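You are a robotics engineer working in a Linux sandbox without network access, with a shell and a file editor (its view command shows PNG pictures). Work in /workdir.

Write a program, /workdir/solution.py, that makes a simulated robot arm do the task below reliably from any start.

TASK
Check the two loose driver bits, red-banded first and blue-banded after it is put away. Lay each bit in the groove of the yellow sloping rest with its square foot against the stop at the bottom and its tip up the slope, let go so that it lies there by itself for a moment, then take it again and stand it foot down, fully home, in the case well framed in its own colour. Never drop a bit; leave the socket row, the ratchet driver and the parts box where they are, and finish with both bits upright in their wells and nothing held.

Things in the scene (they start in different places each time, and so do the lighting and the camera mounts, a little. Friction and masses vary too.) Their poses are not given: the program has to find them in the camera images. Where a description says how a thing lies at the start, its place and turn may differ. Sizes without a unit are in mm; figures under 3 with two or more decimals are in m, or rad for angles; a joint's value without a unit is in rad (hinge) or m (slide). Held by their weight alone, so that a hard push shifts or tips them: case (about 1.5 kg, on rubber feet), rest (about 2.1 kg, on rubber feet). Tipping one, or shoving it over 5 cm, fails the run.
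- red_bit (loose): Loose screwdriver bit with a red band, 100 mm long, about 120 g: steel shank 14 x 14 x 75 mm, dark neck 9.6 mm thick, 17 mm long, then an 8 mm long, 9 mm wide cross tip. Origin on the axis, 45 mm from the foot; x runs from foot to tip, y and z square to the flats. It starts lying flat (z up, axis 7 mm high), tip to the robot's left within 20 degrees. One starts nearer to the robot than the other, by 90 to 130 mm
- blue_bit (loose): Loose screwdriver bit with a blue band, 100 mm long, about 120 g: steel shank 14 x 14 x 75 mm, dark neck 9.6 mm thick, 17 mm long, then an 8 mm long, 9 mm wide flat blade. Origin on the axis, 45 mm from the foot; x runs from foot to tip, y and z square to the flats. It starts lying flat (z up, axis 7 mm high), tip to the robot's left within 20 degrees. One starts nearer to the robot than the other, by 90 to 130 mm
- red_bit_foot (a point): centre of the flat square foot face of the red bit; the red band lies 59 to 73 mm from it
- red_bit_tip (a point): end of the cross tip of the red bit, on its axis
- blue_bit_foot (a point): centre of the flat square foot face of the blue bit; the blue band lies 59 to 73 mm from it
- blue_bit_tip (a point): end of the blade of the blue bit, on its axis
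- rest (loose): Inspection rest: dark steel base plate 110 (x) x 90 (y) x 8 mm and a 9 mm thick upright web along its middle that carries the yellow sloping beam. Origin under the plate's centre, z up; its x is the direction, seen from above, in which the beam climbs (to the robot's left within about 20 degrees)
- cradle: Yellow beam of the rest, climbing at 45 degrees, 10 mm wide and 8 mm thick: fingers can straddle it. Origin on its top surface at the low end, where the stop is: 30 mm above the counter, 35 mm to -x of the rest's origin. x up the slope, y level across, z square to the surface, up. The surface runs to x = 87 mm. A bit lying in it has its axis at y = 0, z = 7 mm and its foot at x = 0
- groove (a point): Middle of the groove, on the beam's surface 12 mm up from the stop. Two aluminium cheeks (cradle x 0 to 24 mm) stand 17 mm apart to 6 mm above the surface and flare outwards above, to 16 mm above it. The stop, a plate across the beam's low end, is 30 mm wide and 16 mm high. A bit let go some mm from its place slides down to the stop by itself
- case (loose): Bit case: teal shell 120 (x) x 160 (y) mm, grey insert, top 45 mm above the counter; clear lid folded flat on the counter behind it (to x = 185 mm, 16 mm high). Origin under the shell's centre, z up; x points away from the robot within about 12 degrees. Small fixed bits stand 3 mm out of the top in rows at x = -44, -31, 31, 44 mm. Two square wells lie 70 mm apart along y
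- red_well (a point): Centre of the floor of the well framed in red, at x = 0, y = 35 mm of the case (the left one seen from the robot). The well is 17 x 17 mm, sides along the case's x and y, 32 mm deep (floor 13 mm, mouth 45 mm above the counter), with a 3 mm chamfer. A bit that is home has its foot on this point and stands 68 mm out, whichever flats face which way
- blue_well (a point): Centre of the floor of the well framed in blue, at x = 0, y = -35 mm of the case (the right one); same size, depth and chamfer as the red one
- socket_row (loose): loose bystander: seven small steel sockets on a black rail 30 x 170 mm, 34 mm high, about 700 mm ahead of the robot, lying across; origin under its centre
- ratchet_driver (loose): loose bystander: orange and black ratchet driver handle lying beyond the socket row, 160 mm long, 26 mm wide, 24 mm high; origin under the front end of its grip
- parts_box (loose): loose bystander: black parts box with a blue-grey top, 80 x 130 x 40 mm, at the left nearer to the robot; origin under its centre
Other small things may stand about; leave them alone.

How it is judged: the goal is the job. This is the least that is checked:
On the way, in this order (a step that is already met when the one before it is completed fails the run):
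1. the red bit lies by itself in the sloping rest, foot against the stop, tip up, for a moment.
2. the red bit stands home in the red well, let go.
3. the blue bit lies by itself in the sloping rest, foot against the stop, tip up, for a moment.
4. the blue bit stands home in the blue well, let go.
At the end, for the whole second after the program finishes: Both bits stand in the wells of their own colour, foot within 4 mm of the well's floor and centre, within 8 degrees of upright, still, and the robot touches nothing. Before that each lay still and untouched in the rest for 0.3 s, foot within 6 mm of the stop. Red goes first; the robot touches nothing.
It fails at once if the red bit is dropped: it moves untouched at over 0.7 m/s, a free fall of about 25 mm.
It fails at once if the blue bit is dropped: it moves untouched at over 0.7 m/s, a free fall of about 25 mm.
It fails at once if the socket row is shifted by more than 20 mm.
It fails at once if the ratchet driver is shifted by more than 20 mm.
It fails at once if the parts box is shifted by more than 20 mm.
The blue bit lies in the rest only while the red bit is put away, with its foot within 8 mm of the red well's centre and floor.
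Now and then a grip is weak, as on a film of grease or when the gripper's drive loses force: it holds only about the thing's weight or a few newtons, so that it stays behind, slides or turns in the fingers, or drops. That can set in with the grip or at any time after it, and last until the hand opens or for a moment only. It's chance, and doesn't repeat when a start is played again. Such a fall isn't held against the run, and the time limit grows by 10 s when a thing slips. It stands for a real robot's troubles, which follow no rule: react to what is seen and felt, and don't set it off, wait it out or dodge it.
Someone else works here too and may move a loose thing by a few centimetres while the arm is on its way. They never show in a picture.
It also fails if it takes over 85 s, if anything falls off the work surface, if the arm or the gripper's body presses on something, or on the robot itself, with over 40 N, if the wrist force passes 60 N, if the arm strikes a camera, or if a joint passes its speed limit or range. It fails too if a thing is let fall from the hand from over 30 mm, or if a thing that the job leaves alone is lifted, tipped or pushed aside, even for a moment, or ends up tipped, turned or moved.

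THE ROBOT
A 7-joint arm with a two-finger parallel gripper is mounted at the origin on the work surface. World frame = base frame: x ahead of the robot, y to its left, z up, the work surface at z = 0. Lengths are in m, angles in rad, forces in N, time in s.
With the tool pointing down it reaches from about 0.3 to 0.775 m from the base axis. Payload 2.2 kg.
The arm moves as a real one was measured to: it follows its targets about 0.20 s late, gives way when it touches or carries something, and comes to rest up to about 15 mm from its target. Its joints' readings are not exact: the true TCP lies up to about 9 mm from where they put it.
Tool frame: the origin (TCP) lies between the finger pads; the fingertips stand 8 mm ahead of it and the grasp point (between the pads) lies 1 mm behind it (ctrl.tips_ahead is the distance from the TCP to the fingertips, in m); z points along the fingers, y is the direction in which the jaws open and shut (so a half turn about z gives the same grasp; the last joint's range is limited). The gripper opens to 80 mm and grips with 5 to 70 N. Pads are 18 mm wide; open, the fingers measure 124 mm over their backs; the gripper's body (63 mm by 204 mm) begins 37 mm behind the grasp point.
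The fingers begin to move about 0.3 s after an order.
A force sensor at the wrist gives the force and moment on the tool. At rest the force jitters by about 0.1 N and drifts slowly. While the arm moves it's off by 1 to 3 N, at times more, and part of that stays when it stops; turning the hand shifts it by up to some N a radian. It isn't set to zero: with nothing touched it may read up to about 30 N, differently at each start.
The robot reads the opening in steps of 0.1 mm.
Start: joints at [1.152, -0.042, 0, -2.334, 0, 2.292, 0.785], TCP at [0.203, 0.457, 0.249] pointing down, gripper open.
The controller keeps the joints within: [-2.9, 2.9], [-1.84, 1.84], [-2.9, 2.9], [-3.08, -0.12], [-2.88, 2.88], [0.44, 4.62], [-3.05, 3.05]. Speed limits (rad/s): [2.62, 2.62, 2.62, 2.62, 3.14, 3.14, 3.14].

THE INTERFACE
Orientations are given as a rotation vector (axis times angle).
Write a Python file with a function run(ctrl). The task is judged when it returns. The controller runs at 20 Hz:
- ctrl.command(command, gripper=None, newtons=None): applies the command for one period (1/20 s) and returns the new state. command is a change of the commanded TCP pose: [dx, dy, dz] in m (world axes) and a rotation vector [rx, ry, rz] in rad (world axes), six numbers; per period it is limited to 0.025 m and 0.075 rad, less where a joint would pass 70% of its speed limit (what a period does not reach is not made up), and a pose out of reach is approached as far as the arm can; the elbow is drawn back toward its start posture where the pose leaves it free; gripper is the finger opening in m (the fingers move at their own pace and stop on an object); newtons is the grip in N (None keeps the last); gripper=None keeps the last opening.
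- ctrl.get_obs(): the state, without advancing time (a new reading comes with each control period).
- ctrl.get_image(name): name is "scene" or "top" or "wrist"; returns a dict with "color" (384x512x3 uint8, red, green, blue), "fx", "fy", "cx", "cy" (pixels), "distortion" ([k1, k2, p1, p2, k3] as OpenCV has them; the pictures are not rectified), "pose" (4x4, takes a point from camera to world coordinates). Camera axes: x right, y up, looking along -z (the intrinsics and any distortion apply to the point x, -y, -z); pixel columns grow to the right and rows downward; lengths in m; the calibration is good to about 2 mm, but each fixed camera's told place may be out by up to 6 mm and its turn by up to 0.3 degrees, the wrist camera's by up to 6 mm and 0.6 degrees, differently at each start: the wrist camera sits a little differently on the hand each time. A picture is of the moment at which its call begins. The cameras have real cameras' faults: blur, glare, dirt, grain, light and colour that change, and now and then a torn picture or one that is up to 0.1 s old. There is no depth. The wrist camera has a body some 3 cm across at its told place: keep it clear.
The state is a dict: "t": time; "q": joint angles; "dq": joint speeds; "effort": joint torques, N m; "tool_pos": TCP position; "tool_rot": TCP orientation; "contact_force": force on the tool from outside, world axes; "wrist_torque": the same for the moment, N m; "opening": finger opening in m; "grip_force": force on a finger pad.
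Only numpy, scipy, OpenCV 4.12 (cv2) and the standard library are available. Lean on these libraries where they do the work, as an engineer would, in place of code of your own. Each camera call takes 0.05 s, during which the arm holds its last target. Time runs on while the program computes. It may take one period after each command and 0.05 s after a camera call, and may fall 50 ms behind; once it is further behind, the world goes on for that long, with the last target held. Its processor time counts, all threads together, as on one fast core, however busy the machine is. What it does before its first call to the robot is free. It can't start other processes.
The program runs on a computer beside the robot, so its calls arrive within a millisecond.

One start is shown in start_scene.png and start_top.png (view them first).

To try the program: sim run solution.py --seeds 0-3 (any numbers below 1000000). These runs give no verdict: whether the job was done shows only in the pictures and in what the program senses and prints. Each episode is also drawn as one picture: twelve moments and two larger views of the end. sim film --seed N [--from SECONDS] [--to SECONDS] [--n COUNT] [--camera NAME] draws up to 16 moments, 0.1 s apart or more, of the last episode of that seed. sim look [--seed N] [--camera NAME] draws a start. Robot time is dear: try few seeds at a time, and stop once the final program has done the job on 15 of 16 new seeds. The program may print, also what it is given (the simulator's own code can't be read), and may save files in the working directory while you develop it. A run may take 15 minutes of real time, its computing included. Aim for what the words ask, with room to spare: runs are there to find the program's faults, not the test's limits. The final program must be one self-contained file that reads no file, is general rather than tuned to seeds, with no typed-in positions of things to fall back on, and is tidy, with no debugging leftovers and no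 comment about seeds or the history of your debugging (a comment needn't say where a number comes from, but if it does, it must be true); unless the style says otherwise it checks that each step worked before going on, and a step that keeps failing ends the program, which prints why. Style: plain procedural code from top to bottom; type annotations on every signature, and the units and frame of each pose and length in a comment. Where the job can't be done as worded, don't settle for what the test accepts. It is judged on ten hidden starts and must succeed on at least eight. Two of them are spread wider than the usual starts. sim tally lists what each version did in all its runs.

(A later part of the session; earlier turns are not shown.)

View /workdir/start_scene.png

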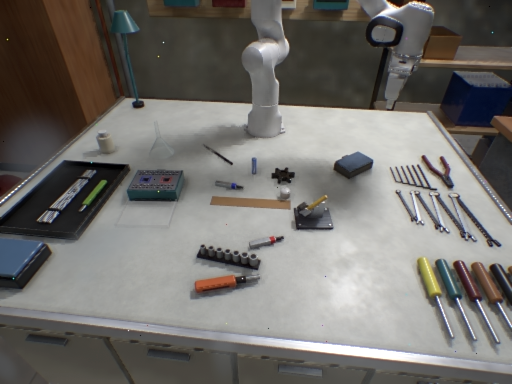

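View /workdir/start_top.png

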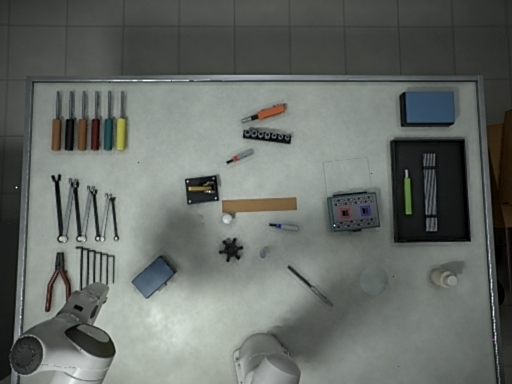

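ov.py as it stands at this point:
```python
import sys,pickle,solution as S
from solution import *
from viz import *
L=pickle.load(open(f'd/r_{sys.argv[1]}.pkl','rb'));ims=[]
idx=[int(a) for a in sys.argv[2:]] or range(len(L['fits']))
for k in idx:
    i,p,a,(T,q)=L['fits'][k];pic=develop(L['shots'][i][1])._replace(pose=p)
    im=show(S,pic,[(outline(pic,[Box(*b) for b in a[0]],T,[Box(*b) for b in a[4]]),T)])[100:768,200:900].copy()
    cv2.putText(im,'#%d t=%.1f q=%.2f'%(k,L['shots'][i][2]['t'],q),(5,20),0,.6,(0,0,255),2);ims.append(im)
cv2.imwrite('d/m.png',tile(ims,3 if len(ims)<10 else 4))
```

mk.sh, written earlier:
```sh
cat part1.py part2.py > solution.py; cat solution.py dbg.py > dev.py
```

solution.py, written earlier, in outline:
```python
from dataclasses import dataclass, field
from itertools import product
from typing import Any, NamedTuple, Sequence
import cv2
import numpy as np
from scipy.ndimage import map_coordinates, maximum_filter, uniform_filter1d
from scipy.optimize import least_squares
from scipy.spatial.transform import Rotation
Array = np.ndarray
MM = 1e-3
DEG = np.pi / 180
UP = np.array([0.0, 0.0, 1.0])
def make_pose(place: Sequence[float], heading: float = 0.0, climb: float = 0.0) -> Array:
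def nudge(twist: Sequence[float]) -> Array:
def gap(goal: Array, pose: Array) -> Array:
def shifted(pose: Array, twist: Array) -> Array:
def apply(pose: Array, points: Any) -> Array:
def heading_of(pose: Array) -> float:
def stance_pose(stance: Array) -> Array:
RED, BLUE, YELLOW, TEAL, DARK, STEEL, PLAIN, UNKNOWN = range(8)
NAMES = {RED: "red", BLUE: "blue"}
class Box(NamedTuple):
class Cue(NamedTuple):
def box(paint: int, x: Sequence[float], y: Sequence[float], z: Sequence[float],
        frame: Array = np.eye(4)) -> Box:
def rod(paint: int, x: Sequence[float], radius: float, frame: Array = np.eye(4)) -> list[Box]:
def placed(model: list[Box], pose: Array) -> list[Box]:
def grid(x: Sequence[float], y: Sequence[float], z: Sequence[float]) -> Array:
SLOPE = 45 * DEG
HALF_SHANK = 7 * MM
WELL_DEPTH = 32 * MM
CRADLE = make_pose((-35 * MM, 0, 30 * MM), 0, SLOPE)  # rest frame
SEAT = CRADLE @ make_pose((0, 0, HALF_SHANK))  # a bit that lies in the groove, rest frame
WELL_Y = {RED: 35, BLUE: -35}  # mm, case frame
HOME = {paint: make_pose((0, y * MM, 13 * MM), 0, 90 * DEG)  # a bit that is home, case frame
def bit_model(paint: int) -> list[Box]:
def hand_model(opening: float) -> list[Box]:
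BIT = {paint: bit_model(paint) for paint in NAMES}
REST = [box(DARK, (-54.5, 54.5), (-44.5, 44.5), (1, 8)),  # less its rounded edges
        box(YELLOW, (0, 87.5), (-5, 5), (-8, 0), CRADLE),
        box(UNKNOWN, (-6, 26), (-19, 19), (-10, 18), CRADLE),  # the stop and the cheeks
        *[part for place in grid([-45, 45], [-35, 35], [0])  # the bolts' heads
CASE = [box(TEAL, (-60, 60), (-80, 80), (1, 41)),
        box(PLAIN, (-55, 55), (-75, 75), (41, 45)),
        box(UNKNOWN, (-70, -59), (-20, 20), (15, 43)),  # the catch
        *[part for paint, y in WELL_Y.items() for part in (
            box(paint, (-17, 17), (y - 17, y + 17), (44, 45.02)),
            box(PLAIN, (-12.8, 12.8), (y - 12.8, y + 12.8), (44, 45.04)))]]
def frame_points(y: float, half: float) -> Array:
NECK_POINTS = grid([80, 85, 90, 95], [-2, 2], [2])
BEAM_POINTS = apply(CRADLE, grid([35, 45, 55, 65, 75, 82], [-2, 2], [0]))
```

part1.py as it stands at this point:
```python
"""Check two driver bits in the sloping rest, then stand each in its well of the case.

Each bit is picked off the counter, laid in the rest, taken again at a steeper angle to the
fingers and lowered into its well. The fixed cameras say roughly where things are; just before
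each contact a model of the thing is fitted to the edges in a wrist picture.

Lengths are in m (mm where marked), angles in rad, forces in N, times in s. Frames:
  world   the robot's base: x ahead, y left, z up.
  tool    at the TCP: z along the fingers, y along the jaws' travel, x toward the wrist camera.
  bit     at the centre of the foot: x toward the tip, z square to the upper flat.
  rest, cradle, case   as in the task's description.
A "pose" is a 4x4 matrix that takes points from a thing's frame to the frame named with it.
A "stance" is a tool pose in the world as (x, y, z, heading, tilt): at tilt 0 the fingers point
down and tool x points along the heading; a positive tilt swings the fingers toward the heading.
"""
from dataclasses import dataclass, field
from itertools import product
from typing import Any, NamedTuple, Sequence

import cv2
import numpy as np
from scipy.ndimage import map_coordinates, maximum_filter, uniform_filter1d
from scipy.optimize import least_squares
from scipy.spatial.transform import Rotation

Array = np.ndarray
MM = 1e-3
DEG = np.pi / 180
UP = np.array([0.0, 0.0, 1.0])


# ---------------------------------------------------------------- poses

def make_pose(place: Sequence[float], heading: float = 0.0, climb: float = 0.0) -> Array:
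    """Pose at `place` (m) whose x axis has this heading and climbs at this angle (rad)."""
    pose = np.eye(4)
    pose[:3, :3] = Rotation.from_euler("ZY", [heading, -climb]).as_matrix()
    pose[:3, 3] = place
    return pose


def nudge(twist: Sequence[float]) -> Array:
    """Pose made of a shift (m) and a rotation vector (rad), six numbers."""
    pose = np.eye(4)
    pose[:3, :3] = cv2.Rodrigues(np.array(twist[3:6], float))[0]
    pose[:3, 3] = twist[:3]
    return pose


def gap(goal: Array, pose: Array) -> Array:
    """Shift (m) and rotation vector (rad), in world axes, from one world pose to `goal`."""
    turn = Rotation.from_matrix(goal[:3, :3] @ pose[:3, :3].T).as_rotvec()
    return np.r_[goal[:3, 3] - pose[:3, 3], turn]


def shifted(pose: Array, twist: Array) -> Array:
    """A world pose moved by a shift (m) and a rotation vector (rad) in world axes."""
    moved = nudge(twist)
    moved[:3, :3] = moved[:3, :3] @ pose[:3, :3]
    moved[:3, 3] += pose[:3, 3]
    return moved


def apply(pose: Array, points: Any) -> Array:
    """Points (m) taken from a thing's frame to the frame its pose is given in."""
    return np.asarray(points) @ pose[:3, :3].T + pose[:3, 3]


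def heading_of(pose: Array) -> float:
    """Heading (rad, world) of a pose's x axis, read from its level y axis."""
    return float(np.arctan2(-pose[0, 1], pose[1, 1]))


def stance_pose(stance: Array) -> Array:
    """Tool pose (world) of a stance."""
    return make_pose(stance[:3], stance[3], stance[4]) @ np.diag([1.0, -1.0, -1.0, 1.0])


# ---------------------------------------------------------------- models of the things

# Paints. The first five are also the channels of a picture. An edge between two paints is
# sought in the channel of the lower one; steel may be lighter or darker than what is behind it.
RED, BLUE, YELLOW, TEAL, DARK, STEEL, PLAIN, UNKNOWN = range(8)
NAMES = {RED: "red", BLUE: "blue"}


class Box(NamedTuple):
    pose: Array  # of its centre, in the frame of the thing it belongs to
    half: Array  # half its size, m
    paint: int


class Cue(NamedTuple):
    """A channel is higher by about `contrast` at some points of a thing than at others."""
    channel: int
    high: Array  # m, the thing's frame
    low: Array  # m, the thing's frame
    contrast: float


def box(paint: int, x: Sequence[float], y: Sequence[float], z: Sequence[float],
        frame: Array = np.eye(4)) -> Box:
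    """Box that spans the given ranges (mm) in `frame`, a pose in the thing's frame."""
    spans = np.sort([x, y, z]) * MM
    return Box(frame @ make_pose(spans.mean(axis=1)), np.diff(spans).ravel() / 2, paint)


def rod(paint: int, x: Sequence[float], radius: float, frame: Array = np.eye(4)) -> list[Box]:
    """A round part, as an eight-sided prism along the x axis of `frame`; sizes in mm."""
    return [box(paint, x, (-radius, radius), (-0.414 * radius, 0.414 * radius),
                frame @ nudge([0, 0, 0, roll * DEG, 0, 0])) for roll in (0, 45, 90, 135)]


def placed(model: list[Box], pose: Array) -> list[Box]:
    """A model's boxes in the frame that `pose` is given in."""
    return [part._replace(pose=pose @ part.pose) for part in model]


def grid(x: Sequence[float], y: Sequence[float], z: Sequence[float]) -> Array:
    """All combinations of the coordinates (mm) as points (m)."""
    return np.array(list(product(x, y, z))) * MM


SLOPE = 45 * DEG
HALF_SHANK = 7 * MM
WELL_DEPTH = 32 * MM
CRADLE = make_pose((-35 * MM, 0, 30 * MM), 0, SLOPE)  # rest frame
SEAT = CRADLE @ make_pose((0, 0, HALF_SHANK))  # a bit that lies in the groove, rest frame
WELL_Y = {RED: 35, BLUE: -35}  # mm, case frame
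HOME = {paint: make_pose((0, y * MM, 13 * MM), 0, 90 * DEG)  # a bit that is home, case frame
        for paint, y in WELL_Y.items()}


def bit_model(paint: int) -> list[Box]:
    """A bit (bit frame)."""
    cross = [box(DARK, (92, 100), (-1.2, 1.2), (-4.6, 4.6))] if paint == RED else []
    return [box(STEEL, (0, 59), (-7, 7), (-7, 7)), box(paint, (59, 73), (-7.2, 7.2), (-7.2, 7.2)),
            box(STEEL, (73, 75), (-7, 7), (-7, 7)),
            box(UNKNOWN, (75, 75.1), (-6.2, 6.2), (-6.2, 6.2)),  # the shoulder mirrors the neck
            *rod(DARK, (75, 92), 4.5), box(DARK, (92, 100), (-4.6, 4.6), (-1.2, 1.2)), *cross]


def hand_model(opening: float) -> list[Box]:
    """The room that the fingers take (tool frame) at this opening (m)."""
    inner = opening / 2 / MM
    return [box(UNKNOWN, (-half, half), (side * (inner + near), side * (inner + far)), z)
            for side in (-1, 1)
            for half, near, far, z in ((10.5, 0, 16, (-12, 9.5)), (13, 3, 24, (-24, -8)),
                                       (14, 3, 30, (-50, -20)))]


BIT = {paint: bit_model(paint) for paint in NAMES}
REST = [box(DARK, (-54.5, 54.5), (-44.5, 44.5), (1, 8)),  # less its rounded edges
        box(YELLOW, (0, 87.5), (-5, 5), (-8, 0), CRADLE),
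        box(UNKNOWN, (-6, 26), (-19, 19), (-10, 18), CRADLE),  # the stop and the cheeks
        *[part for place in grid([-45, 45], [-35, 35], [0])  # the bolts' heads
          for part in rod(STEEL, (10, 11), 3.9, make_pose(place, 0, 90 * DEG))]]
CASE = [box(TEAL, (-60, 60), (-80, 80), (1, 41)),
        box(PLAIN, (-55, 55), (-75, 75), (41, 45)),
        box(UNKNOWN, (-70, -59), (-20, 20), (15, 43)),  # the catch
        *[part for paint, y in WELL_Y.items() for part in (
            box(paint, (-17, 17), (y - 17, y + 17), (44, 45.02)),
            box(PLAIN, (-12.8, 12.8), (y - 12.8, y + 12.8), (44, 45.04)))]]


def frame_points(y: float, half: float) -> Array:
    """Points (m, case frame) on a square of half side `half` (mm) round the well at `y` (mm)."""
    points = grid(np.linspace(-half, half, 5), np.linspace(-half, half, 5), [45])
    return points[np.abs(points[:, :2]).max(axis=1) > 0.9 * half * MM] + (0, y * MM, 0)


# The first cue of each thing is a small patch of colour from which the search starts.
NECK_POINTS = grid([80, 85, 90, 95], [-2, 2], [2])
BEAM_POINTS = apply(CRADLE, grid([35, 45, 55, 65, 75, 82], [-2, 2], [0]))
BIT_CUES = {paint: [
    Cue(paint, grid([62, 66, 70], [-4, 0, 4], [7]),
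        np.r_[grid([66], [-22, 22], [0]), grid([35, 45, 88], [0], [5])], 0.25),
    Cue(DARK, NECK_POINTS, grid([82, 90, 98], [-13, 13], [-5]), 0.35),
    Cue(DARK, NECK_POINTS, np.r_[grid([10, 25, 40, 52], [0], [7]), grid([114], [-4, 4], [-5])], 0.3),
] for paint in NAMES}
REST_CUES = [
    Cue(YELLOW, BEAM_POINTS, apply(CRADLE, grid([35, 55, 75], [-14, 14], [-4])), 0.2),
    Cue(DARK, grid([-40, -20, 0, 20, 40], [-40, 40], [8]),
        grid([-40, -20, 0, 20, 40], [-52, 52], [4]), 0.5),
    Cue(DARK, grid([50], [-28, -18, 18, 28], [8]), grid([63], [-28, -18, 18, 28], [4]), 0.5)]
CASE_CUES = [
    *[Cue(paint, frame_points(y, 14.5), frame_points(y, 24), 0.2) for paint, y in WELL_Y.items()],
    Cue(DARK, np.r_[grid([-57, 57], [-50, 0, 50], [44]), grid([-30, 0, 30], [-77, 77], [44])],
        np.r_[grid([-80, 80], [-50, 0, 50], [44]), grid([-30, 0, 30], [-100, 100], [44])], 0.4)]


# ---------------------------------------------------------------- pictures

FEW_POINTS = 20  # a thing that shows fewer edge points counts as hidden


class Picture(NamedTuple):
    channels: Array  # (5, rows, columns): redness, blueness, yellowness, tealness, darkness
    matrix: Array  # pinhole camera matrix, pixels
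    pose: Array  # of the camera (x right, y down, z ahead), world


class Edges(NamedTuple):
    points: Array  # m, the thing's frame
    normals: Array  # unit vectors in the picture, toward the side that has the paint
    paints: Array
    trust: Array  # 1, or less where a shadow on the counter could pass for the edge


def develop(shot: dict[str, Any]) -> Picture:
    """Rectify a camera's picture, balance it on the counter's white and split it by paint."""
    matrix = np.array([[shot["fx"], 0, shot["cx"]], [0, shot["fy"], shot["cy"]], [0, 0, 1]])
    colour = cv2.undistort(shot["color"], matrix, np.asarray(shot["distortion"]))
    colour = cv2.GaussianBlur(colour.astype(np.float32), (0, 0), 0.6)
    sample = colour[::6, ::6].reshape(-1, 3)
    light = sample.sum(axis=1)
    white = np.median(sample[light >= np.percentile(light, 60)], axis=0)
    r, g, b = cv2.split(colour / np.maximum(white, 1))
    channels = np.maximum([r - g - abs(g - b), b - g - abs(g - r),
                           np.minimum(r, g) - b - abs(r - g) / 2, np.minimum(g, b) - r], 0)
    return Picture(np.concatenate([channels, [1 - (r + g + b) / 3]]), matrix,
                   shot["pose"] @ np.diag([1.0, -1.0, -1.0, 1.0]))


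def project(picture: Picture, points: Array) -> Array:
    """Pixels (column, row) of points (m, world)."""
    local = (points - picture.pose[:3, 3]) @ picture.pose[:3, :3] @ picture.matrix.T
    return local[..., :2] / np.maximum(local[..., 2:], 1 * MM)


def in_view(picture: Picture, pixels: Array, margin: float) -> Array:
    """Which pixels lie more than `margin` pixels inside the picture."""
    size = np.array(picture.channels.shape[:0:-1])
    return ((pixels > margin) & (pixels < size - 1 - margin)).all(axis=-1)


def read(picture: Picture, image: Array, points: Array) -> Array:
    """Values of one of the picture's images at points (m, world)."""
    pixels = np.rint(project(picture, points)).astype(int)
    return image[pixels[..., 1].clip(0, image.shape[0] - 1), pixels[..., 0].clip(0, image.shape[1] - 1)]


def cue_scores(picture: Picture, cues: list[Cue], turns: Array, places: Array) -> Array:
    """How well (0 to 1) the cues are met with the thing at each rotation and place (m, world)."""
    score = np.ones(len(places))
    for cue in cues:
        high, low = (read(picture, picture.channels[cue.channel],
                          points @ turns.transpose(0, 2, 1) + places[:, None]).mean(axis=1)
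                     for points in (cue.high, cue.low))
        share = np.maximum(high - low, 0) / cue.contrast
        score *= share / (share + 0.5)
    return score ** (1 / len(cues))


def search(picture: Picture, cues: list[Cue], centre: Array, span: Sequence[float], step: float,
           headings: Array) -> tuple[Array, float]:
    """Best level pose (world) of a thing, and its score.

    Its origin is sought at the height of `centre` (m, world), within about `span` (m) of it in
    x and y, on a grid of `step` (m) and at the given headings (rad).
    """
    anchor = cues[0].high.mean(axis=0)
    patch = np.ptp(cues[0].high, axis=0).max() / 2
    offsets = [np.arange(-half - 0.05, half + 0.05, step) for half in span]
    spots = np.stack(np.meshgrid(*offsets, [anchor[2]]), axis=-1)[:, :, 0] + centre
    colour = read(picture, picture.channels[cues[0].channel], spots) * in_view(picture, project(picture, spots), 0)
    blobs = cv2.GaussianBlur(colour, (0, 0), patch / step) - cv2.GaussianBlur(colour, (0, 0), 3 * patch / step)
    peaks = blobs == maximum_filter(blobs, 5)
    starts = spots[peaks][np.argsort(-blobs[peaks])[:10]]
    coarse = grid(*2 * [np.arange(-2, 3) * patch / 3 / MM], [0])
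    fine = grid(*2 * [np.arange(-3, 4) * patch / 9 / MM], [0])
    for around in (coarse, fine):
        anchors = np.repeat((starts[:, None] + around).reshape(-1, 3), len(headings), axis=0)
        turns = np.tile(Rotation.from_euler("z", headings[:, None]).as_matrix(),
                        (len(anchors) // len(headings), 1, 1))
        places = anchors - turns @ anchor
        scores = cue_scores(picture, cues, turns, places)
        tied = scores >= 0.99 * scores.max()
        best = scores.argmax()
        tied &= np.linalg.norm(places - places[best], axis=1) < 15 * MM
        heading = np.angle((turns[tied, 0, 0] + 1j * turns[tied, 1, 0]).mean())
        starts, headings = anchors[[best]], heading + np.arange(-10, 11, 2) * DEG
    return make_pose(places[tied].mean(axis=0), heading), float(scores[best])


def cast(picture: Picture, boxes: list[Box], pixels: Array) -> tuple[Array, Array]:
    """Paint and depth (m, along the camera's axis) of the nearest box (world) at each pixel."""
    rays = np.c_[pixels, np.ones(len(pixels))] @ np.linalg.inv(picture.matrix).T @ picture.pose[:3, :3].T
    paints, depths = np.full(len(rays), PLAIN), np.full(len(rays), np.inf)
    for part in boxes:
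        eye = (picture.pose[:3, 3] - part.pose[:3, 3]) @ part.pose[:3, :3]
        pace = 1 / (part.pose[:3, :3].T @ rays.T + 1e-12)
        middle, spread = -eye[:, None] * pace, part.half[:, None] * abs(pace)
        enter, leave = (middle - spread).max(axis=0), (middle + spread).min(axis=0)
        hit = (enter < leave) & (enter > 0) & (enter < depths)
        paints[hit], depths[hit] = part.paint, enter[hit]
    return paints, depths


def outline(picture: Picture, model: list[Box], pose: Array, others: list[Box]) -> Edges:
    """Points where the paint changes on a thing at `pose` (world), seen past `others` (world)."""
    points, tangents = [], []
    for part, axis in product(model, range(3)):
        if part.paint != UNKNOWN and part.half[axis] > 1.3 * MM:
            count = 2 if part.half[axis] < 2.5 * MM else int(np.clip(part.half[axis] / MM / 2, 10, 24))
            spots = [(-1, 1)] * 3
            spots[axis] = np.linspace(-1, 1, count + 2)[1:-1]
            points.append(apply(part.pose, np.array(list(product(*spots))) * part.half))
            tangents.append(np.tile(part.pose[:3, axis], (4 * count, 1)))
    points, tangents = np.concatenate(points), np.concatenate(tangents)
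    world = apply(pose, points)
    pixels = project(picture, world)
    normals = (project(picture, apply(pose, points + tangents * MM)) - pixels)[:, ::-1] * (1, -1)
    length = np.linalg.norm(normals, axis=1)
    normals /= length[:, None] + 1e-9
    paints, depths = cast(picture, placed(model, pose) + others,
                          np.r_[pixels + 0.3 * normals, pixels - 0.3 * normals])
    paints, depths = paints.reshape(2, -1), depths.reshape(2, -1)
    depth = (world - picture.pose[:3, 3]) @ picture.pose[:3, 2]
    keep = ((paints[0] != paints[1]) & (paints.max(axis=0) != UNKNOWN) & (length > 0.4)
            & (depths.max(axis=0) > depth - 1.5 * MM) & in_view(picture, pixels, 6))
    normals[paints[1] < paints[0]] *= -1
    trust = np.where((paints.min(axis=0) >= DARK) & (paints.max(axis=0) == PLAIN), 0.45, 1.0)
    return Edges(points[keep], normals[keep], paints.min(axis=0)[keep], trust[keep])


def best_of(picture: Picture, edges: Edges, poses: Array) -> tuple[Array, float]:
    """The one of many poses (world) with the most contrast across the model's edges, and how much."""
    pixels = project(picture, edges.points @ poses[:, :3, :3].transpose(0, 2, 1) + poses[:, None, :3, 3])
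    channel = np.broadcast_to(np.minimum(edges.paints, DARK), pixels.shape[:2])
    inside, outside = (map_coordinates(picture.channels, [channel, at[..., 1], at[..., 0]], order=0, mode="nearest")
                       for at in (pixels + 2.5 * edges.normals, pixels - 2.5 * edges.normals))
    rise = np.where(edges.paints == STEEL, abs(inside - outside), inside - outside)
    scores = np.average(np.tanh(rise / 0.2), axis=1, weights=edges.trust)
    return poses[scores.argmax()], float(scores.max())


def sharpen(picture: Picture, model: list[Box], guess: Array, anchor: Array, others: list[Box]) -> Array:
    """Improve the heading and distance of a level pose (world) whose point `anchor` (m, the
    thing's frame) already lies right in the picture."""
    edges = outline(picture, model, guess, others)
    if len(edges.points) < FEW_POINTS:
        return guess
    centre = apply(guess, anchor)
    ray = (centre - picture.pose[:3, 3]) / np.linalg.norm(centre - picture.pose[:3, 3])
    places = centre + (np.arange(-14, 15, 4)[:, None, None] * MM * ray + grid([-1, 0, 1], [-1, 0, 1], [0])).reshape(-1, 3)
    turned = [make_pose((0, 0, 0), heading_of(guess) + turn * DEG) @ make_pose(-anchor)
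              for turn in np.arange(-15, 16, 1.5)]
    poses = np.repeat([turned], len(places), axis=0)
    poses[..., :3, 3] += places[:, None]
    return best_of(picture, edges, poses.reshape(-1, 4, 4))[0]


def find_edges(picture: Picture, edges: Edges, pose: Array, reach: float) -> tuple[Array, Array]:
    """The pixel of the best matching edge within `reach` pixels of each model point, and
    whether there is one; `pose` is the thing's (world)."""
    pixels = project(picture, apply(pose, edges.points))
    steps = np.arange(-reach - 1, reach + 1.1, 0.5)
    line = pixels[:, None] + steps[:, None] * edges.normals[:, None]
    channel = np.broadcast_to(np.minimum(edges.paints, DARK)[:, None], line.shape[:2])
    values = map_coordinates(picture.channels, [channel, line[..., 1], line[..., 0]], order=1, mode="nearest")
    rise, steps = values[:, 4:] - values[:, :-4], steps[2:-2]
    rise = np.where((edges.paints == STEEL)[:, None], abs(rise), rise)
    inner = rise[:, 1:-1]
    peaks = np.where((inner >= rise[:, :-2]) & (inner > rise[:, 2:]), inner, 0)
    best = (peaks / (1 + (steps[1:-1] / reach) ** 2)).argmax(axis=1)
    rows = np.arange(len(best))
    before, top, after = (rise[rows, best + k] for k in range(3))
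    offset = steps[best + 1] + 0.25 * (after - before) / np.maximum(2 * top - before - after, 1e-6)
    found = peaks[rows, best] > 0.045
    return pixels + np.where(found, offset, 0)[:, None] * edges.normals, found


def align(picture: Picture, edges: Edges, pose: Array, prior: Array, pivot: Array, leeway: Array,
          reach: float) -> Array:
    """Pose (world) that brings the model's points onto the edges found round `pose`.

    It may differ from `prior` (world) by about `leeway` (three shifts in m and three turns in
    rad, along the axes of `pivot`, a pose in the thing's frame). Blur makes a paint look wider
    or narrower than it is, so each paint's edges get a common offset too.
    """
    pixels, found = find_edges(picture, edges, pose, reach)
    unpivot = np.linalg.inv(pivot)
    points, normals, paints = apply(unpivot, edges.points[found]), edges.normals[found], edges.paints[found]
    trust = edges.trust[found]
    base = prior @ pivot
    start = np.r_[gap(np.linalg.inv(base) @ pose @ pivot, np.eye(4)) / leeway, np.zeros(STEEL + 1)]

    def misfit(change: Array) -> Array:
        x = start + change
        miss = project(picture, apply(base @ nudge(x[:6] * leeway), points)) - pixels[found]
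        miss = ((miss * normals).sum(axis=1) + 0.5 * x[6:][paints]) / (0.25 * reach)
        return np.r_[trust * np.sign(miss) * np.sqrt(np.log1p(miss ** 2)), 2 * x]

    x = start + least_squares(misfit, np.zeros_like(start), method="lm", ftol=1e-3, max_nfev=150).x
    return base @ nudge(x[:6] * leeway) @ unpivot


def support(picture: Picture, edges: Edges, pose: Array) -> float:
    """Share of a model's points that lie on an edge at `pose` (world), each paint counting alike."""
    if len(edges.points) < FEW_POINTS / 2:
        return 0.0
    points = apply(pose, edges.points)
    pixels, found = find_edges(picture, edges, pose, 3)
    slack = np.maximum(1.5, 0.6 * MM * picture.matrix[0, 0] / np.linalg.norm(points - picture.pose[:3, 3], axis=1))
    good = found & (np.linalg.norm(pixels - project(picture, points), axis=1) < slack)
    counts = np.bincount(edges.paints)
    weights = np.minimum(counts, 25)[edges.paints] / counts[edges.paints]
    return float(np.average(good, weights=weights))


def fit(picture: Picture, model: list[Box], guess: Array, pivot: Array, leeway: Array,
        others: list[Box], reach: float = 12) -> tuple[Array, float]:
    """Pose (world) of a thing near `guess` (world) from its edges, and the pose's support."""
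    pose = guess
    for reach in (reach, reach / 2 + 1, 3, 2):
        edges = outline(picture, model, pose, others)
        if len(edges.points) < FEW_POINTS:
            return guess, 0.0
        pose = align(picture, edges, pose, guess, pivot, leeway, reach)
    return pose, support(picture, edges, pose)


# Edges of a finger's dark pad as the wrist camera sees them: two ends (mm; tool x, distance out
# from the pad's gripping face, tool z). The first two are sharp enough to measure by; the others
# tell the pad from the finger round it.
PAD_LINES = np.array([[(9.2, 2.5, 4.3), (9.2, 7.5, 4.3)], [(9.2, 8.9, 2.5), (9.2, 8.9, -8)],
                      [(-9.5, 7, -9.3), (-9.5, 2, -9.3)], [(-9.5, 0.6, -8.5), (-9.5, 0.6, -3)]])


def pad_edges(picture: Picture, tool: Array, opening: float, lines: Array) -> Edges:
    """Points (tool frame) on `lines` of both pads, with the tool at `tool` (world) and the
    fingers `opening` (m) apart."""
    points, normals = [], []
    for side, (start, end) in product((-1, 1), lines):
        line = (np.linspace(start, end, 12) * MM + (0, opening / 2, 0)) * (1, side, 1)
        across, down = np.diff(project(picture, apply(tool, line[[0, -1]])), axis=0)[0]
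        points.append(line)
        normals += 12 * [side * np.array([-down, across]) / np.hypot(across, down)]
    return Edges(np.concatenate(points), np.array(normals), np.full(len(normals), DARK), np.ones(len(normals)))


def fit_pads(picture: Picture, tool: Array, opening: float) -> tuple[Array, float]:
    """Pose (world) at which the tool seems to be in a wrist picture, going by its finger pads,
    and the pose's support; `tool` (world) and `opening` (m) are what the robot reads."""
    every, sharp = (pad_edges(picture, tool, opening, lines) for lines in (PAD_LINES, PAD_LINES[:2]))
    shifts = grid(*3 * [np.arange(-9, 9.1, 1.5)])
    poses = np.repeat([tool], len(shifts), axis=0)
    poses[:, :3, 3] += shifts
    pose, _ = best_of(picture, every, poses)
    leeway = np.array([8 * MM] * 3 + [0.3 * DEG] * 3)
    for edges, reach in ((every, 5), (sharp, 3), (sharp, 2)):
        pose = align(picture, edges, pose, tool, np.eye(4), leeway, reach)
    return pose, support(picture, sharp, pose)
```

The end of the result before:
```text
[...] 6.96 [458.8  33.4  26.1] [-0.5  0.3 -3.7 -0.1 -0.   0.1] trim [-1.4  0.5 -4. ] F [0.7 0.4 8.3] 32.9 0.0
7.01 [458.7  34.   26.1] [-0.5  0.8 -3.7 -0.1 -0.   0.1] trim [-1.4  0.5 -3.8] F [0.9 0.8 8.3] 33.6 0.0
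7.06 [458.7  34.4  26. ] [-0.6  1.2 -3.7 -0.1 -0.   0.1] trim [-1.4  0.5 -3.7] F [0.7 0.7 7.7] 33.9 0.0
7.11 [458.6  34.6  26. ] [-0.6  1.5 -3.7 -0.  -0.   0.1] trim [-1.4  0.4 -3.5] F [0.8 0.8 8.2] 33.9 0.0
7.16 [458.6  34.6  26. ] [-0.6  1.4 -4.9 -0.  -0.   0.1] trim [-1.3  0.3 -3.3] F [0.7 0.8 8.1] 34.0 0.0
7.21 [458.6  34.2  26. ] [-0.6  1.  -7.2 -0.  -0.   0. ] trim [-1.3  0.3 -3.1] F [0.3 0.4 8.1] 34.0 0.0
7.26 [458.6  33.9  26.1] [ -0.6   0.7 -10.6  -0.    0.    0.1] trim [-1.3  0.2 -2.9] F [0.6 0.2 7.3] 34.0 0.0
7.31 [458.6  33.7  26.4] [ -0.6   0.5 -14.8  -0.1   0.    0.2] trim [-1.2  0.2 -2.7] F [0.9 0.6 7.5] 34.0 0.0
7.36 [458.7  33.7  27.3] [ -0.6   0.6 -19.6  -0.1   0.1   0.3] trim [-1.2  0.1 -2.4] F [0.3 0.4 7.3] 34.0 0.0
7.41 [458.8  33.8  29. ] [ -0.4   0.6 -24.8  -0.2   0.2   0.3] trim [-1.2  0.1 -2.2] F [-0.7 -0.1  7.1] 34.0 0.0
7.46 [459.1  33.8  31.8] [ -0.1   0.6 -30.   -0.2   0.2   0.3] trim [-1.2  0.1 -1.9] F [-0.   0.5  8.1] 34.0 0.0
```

```bash
cd /workdir && OMP_NUM_THREADS=1 python3 ov.py 19800062 6 9 21 24 34 36
```

View /workdir/d/m.png

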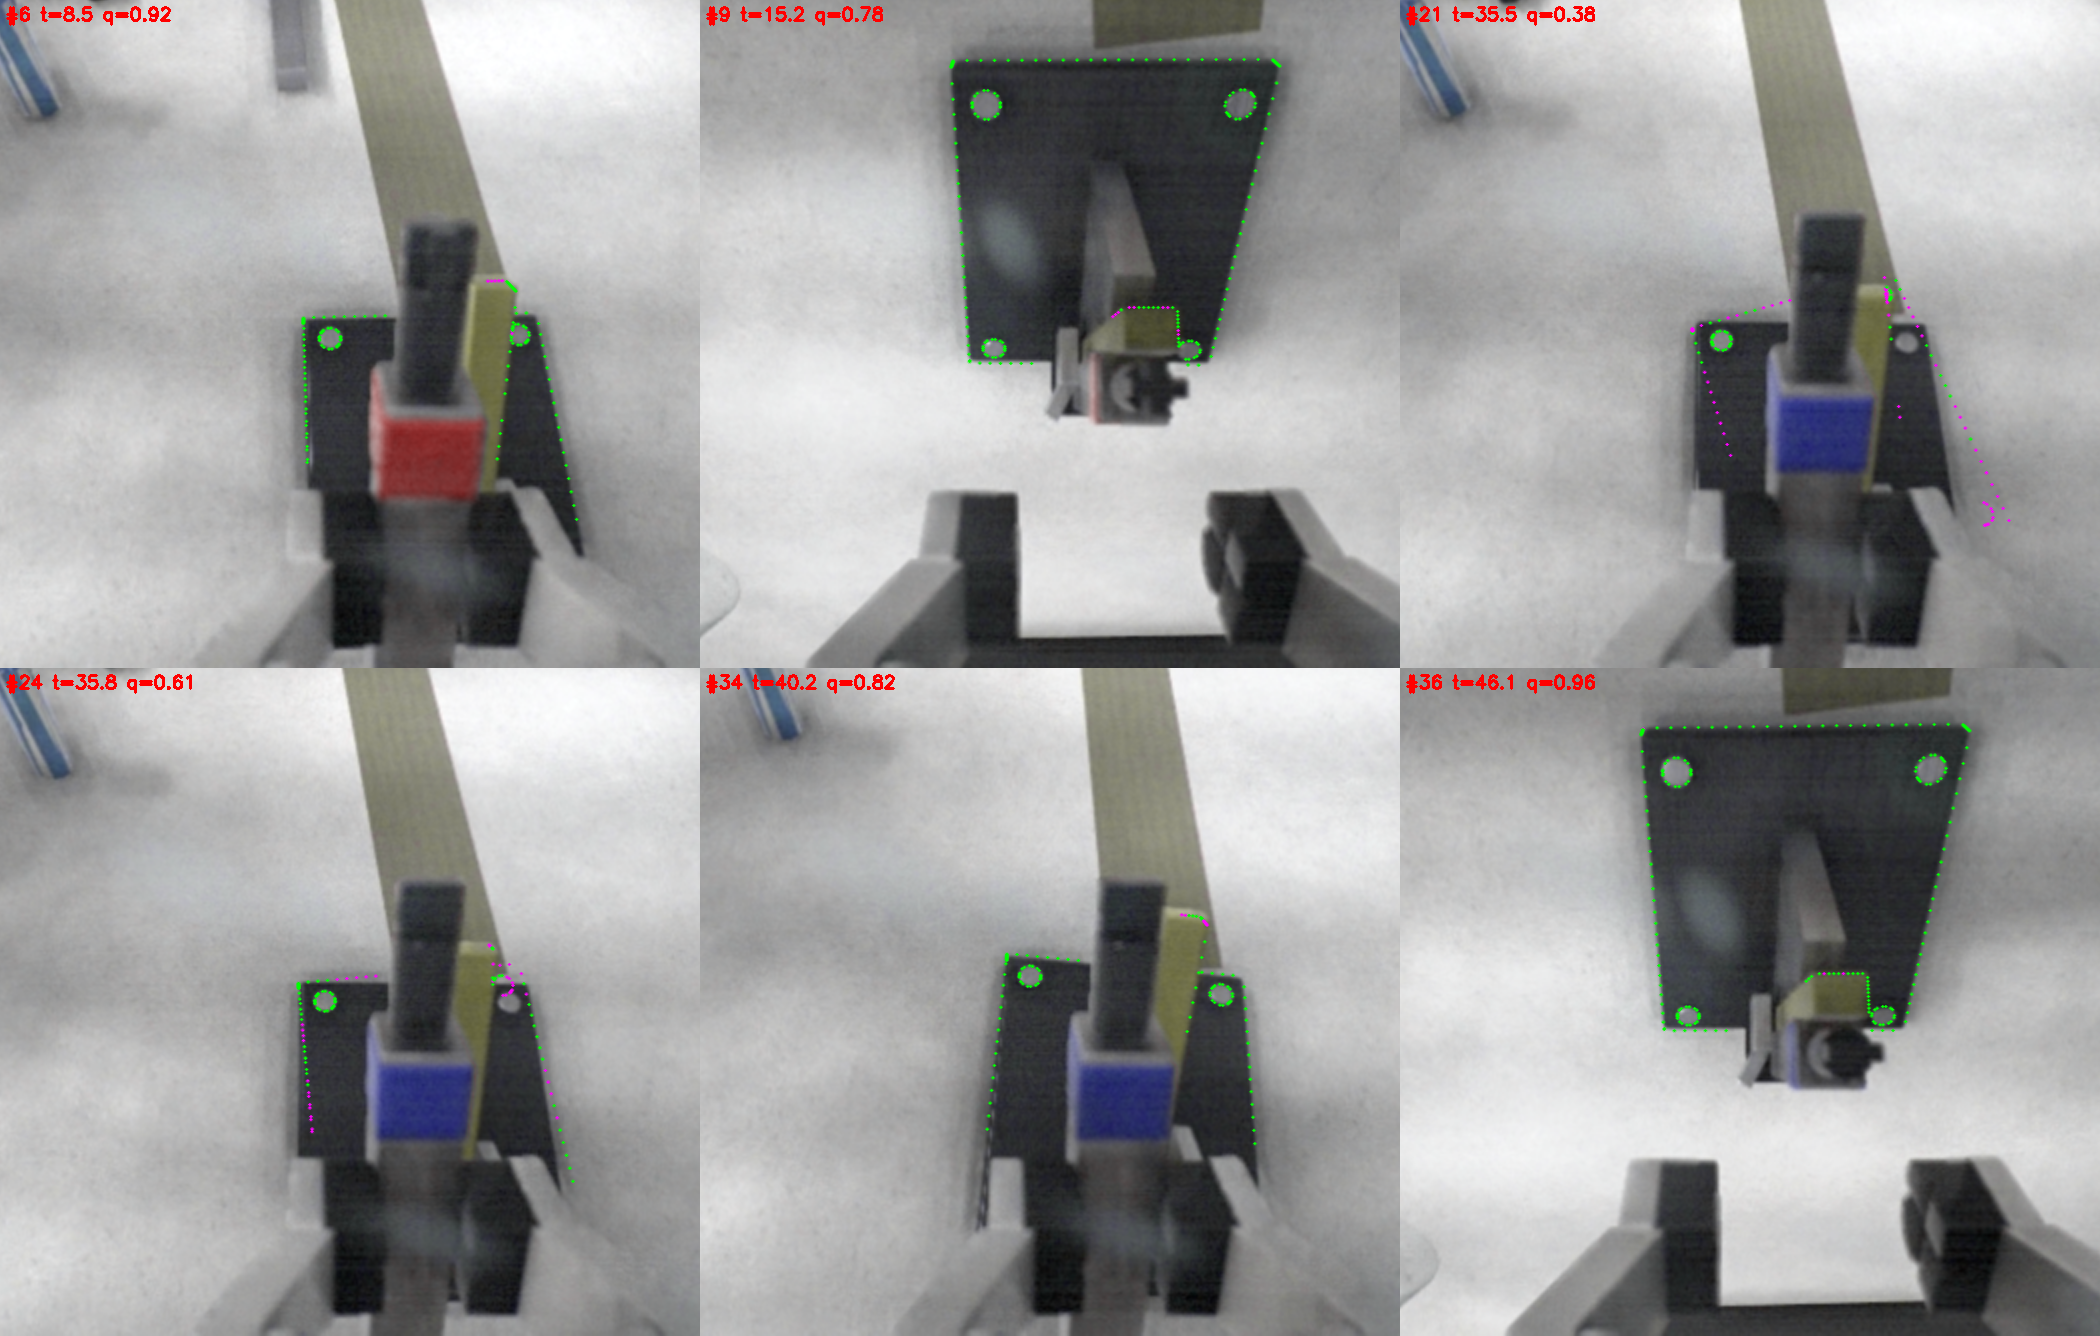

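```bash
cd /workdir && python3 - <<'E'
import re
s=open('part1.py').read()
a=s.index('def best_of(');b=s.index('def find_edges(')
s=s[:a]+'''def best_of(picture: Picture, edges: Edges, poses: Array, reach: float = 2.5) -> tuple[Array, float]:
    """The one of many poses (world) with the most contrast between `reach` pixels either side
    of the model's edges, and how much. Points that are masked or out of view count for little."""
    pixels = project(picture, edges.points @ poses[:, :3, :3].transpose(0, 2, 1) + poses[:, None, :3, 3])
    channel = np.minimum(edges.paints, DARK)
    inside, outside = (read(picture.channels, pixels + side * reach * edges.normals, channel) for side in (1, -1))
    rise = np.where(edges.paints == STEEL, abs(inside - outside), inside - outside)
    scores = np.average(np.nan_to_num(np.tanh(rise / 0.2), nan=0.3), axis=1, weights=edges.trust)
    return poses[scores.argmax()], float(scores.max())


def masked(picture: Picture, boxes: list[Box]) -> Picture:
    """The picture with NaN along its border and wherever the boxes (world) are."""
    rows, columns = picture.channels.shape[1:]
    pixels = np.stack(np.meshgrid(np.arange(3, columns, 8), np.arange(3, rows, 8)), axis=-1)
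    covered = np.isfinite(cast(picture, boxes, pixels.reshape(-1, 2))[1]).reshape(pixels.shape[:2])
    covered = covered.repeat(8, axis=0).repeat(8, axis=1)
    covered[[0, -1]] = covered[:, [0, -1]] = True
    return picture._replace(channels=np.where(covered, np.nan, picture.channels))


# Rounds of a search by edges: step (mm), steps sideways, steps of distance, turns (degrees).
WIDE_ROUNDS = [(5, 10, 0, np.arange(-18, 19, 6)), (2.5, 2, 2, np.arange(-6, 7, 3)),
               (1, 2, 2, np.arange(-3, 4, 1.5))]
NARROW_ROUNDS = [(1, 1, 4, np.arange(-15, 16, 1.5))]


def sharpen(picture: Picture, model: list[Box], guess: Array, anchor: Array,
            rounds: list[tuple[float, int, int, Array]]) -> Array:
    """Improve a level pose (world) by trying places for its point `anchor` (m, the thing's
    frame) and turns about it."""
    pose = guess
    for size, sideways, deep, turns in rounds:
        edges = outline(picture, model, pose, [])
        if len(edges.points) < FEW_POINTS:
            break
        edges = Edges(*(values[::1 + len(values) * sideways // 600] for values in edges))
        centre = apply(pose, anchor)
        ray = centre - picture.pose[:3, 3]
        distance = np.linalg.norm(ray)
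        across = np.arange(-sideways, sideways + 1) * size
        along = np.arange(-deep, deep + 1) * (size + 3) * MM / distance
        places = (centre + along[:, None, None] * ray + grid(across, across, [0])).reshape(-1, 3)
        turned = [make_pose((0, 0, 0), heading_of(pose) + turn * DEG) @ make_pose(-anchor) for turn in turns]
        poses = np.repeat([turned], len(places), axis=0)
        poses[..., :3, 3] += places[:, None]
        reach = max(2.5, 0.7 * size * MM / distance * picture.matrix[0, 0])
        pose, _ = best_of(picture, edges, poses.reshape(-1, 4, 4), reach)
    return pose


'''+s[b:]
a=s.index('def read(');b=s.index('def cue_scores(')
s=s[:a]+'''def read(channels: Array, pixels: Array, channel: Any) -> Array:
    """Values of a channel, or of one for each point, at the nearest pixels."""
    rows, columns = channels.shape[1:]
    pixels = (pixels + 0.5).astype(np.int32)
    return channels[channel, pixels[..., 1].clip(0, rows - 1), pixels[..., 0].clip(0, columns - 1)]


'''+s[b:]
s=s.replace('''        high, low = (read(picture, picture.channels[cue.channel],
                          points @ turns.transpose(0, 2, 1) + places[:, None]).mean(axis=1)
                     for points in (cue.high, cue.low))
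''','''        high, low = (project(picture, points @ turns.transpose(0, 2, 1) + places[:, None])
                     for points in (cue.high, cue.low))
        high, low = (read(picture.channels, pixels, cue.channel).mean(axis=1) for pixels in (high, low))
''')
s=s.replace('''    colour = read(picture, picture.channels[cues[0].channel], spots) * in_view(picture, project(picture, spots), 0)
''','''    pixels = project(picture, spots)
    colour = read(picture.channels, pixels, cues[0].channel) * in_view(picture, pixels, 0)
''')
open('part1.py','w').write(s)
E
sh mk.sh
cat > bench.py <<'E'
import sys,pickle,glob,time
from solution import *
import solution as S
np.set_printoptions(precision=1,suppress=True,linewidth=200)
rng=np.random.default_rng(0)
cases=[]
for f in sorted(glob.glob('d/r_*.pkl')):
    if int(f[4:-4])<19300000: continue
    L=pickle.load(open(f,'rb'));by={}
    for k,(i,p,a,(T,q)) in enumerate(L['fits']):
        if a[3][0]<.015: continue
        if i not in by or q>by[i][3][1]: by[i]=(i,p,a,(T,q),k)
    for i,p,a,(T,q),k in by.values():
        n=len(a[0]);kind='bit' if n<11 and n!=7 else 'case' if n in(7,17) else 'rest45' if n==19 else 'rest15'
        cases.append((f,k,kind,develop(L['shots'][i][1])._replace(pose=p),[Box(*b) for b in a[0]],a[2],[Box(*b) for b in a[4]],T,q))
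res={}
for f,k,kind,pic,model,pivot,cover,T,q in cases:
    if kind not in sys.argv[1:]: continue
    cues={'bit':BIT_CUES[RED if len(model)==10 else BLUE],'case':CASE_CUES}.get(kind,REST_CUES)
    anchor=cues[0].high.mean(axis=0)
    out=[]
    for r in range(4):
        g=make_pose(T[:3,3]+rng.uniform(-1,1,3)*[.035,.035,.008],heading_of(T)+rng.uniform(-10,10)*DEG)
        t0=time.time();m=masked(pic,cover)
        found,_=search(pic,cues,g[:3,3],(.07,.07),2*MM,heading_of(g)+np.arange(-60,61,10)*DEG);t1=time.time()
        s1=sharpen(m,model,found,anchor,NARROW_ROUNDS);t2=time.time()
        s2=sharpen(m,model,g,anchor,WIDE_ROUNDS);t3=time.time()
        s3=sharpen(m,model,found,anchor,WIDE_ROUNDS[1:])
        fs=[fit(pic,model,s,pivot,STANDING,cover,re) for s,re in((s1,7),(found,14),(s2,7),(s3,7))]
        qs=[x[1] for x in fs];out.append(qs);res.setdefault(kind,[]).append([x>max(.7,q-.1) for x in qs])
    print(f[4:-4],k,kind,'%.2f'%q,(np.array(out).T*100).astype(int).tolist(),'%.0f %.0f %.0f'%((t1-t0)*1e3,(t2-t1)*1e3,(t3-t2)*1e3))
for k,v in res.items():print(k,np.mean(v,0)*100,np.any(v,1).mean())
E
OMP_NUM_THREADS=1 python3 bench.py rest45 rest15
```

```text
19331790 6 rest45 0.88 [[38, 37, 39, 37], [66, 39, 88, 71], [88, 88, 88, 88], [88, 88, 88, 88]] 24 63 77
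19331790 9 rest15 0.96 [[90, 90, 90, 90], [96, 90, 90, 90], [90, 11, 90, 90], [90, 90, 90, 90]] 31 70 97
19331790 23 rest45 0.92 [[38, 39, 39, 39], [90, 90, 57, 59], [92, 92, 92, 92], [93, 93, 93, 92]] 23 63 84
19331790 26 rest15 0.97 [[100, 100, 100, 100], [97, 97, 97, 97], [15, 100, 100, 100], [100, 100, 100, 100]] 44 72 116
19331939 5 rest45 0.85 [[85, 85, 85, 42], [84, 85, 85, 39], [85, 85, 85, 85], [85, 85, 85, 39]] 23 101 87
19331939 8 rest15 0.98 [[83, 97, 97, 97], [97, 97, 97, 97], [97, 97, 97, 97], [97, 97, 97, 97]] 21 57 77
19331939 21 rest45 0.94 [[36, 41, 38, 38], [37, 37, 36, 38], [92, 87, 93, 93], [92, 92, 92, 92]] 25 63 83
19331939 24 rest15 0.98 [[97, 97, 97, 97], [97, 97, 97, 97], [97, 97, 97, 97], [97, 97, 97, 97]] 37 76 119
19341541 3 rest45 0.99 [[99, 99, 99, 86], [99, 99, 99, 47], [99, 99, 99, 99], [99, 99, 99, 99]] 26 59 87
19341541 5 rest15 1.00 [[20, 21, 100, 100], [100, 100, 100, 100], [100, 100, 100, 100], [100, 100, 100, 100]] 22 52 73
19341541 18 rest45 1.00 [[65, 67, 67, 69], [61, 43, 39, 33], [100, 100, 99, 52], [67, 66, 69, 66]] 27 51 78
19341541 21 rest15 1.00 [[100, 18, 100, 21], [100, 100, 100, 100], [17, 100, 100, 100], [100, 100, 100, 100]] 24 99 73
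19365393 3 rest45 0.98 [[97, 97, 97, 97], [96, 97, 96, 97], [97, 96, 97, 97], [97, 97, 97, 97]] 24 64 84
19365393 6 rest45 0.96 [[96, 97, 96, 96], [97, 96, 96, 96], [96, 96, 98, 96], [96, 96, 98, 98]] 29 99 90
19365393 9 rest15 0.99 [[98, 98, 28, 98], [98, 98, 98, 98], [98, 98, 98, 98], [98, 98, 98, 98]] 24 52 63
19365393 24 rest45 1.00 [[49, 48, 22, 50], [73, 74, 19, 81], [100, 100, 100, 100], [100, 100, 36, 100]] 27 55 79
19365393 27 rest45 1.00 [[97, 99, 97, 99], [99, 99, 99, 99], [99, 99, 97, 99], [99, 99, 99, 99]] 21 63 81
19365393 30 rest15 1.00 [[99, 99, 99, 20], [99, 99, 99, 99], [99, 14, 99, 99], [99, 99, 99, 99]] 21 66 68
19783451 6 rest45 1.00 [[45, 77, 52, 78], [100, 100, 100, 81], [100, 100, 100, 100], [100, 100, 100, 100]] 21 66 76
19783451 8 rest15 1.00 [[100, 100, 100, 100], [100, 100, 100, 100], [100, 100, 100, 100], [100, 100, 100, 100]] 25 53 71
19783451 21 rest45 0.49 [[71, 54, 23, 66], [100, 78, 19, 78], [100, 100, 100, 100], [100, 100, 13, 100]] 22 65 104
19783451 24 rest45 0.53 [[72, 21, 47, 50], [100, 19, 79, 100], [100, 100, 100, 100], [100, 47, 100, 100]] 23 60 80
19783451 27 rest45 0.52 [[69, 68, 68, 69], [70, 73, 100, 76], [100, 100, 100, 100], [100, 100, 100, 100]] 22 69 78
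19783451 31 rest45 1.00 [[81, 81, 80, 82], [100, 100, 100, 100], [100, 100, 100, 100], [100, 100, 100, 100]] 25 108 78
19783451 33 rest15 1.00 [[100, 100, 100, 100], [100, 100, 100, 100], [100, 100, 100, 100], [100, 100, 100, 100]] 21 50 73
19794889 3 rest45 0.98 [[97, 97, 97, 97], [97, 97, 97, 97], [97, 97, 97, 97], [97, 97, 97, 97]] 20 69 90
19794889 5 rest15 0.87 [[100, 100, 100, 86], [99, 99, 86, 99], [99, 100, 100, 100], [100, 99, 100, 100]] 18 47 65
19794889 22 rest45 1.00 [[78, 76, 77, 74], [100, 91, 100, 98], [100, 100, 100, 100], [100, 100, 100, 100]] 48 107 150
19794889 24 rest15 1.00 [[100, 100, 86, 86], [86, 100, 100, 100], [100, 100, 100, 100], [100, 86, 100, 100]] 42 62 96
19800062 6 rest45 0.92 [[89, 91, 90, 88], [92, 90, 90, 90], [92, 89, 88, 88], [89, 90, 90, 88]] 40 97 122
19800062 9 rest15 0.78 [[78, 80, 80, 81], [80, 79, 78, 13], [83, 81, 80, 81], [83, 80, 81, 17]] 43 83 123
19800062 21 rest45 0.38 [[38, 38, 24, 42], [13, 26, 12, 41], [86, 86, 66, 38], [35, 34, 42, 42]] 24 69 89
19800062 24 rest45 0.61 [[37, 63, 62, 60], [15, 64, 63, 62], [91, 91, 91, 91], [38, 91, 91, 62]] 47 84 111
19800062 27 rest45 0.59 [[17, 18, 10, 35], [20, 15, 13, 15], [88, 58, 88, 88], [34, 13, 14, 33]] 42 71 128
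19800062 34 rest45 0.82 [[49, 31, 11, 33], [57, 32, 10, 20], [91, 91, 91, 91], [60, 61, 15, 29]] 42 86 142
19800062 36 rest15 0.96 [[95, 95, 95, 30], [95, 15, 95, 95], [95, 95, 95, 95], [95, 14, 95, 95]] 44 80 101
19821513 5 rest45 0.98 [[91, 98, 98, 98], [98, 98, 98, 98], [91, 98, 98, 98], [98, 98, 98, 98]] 40 83 84
19821513 8 rest15 0.85 [[85, 85, 85, 21], [85, 85, 85, 85], [85, 85, 85, 85], [85, 85, 85, 85]] 46 112 109
19821513 21 rest45 0.37 [[46, 100, 47, 9], [18, 100, 47, 45], [47, 100, 100, 49], [37, 100, 47, 45]] 29 110 144
19821513 26 rest45 0.21 [[17, 45, 18, 41], [17, 100, 33, 34], [100, 100, 100, 100], [22, 45, 53, 44]] 47 152 104
19821513 29 rest45 0.21 [[14, 18, 38, 32], [11, 18, 16, 15], [100, 100, 100, 100], [15, 38, 22, 36]] 35 132 100
19821513 32 rest45 1.00 [[100, 100, 14, 100], [100, 100, 16, 100], [100, 100, 100, 25], [100, 100, 34, 100]] 21 61 79
19821513 35 rest15 0.84 [[26, 83, 83, 83], [83, 83, 83, 83], [83, 83, 83, 83], [83, 83, 83, 83]] 51 109 116
rest45 [33.3 54.6 93.5 68.5] 0.9444444444444444
rest15 [81.2 95.3 93.8 95.3] 1.0
```

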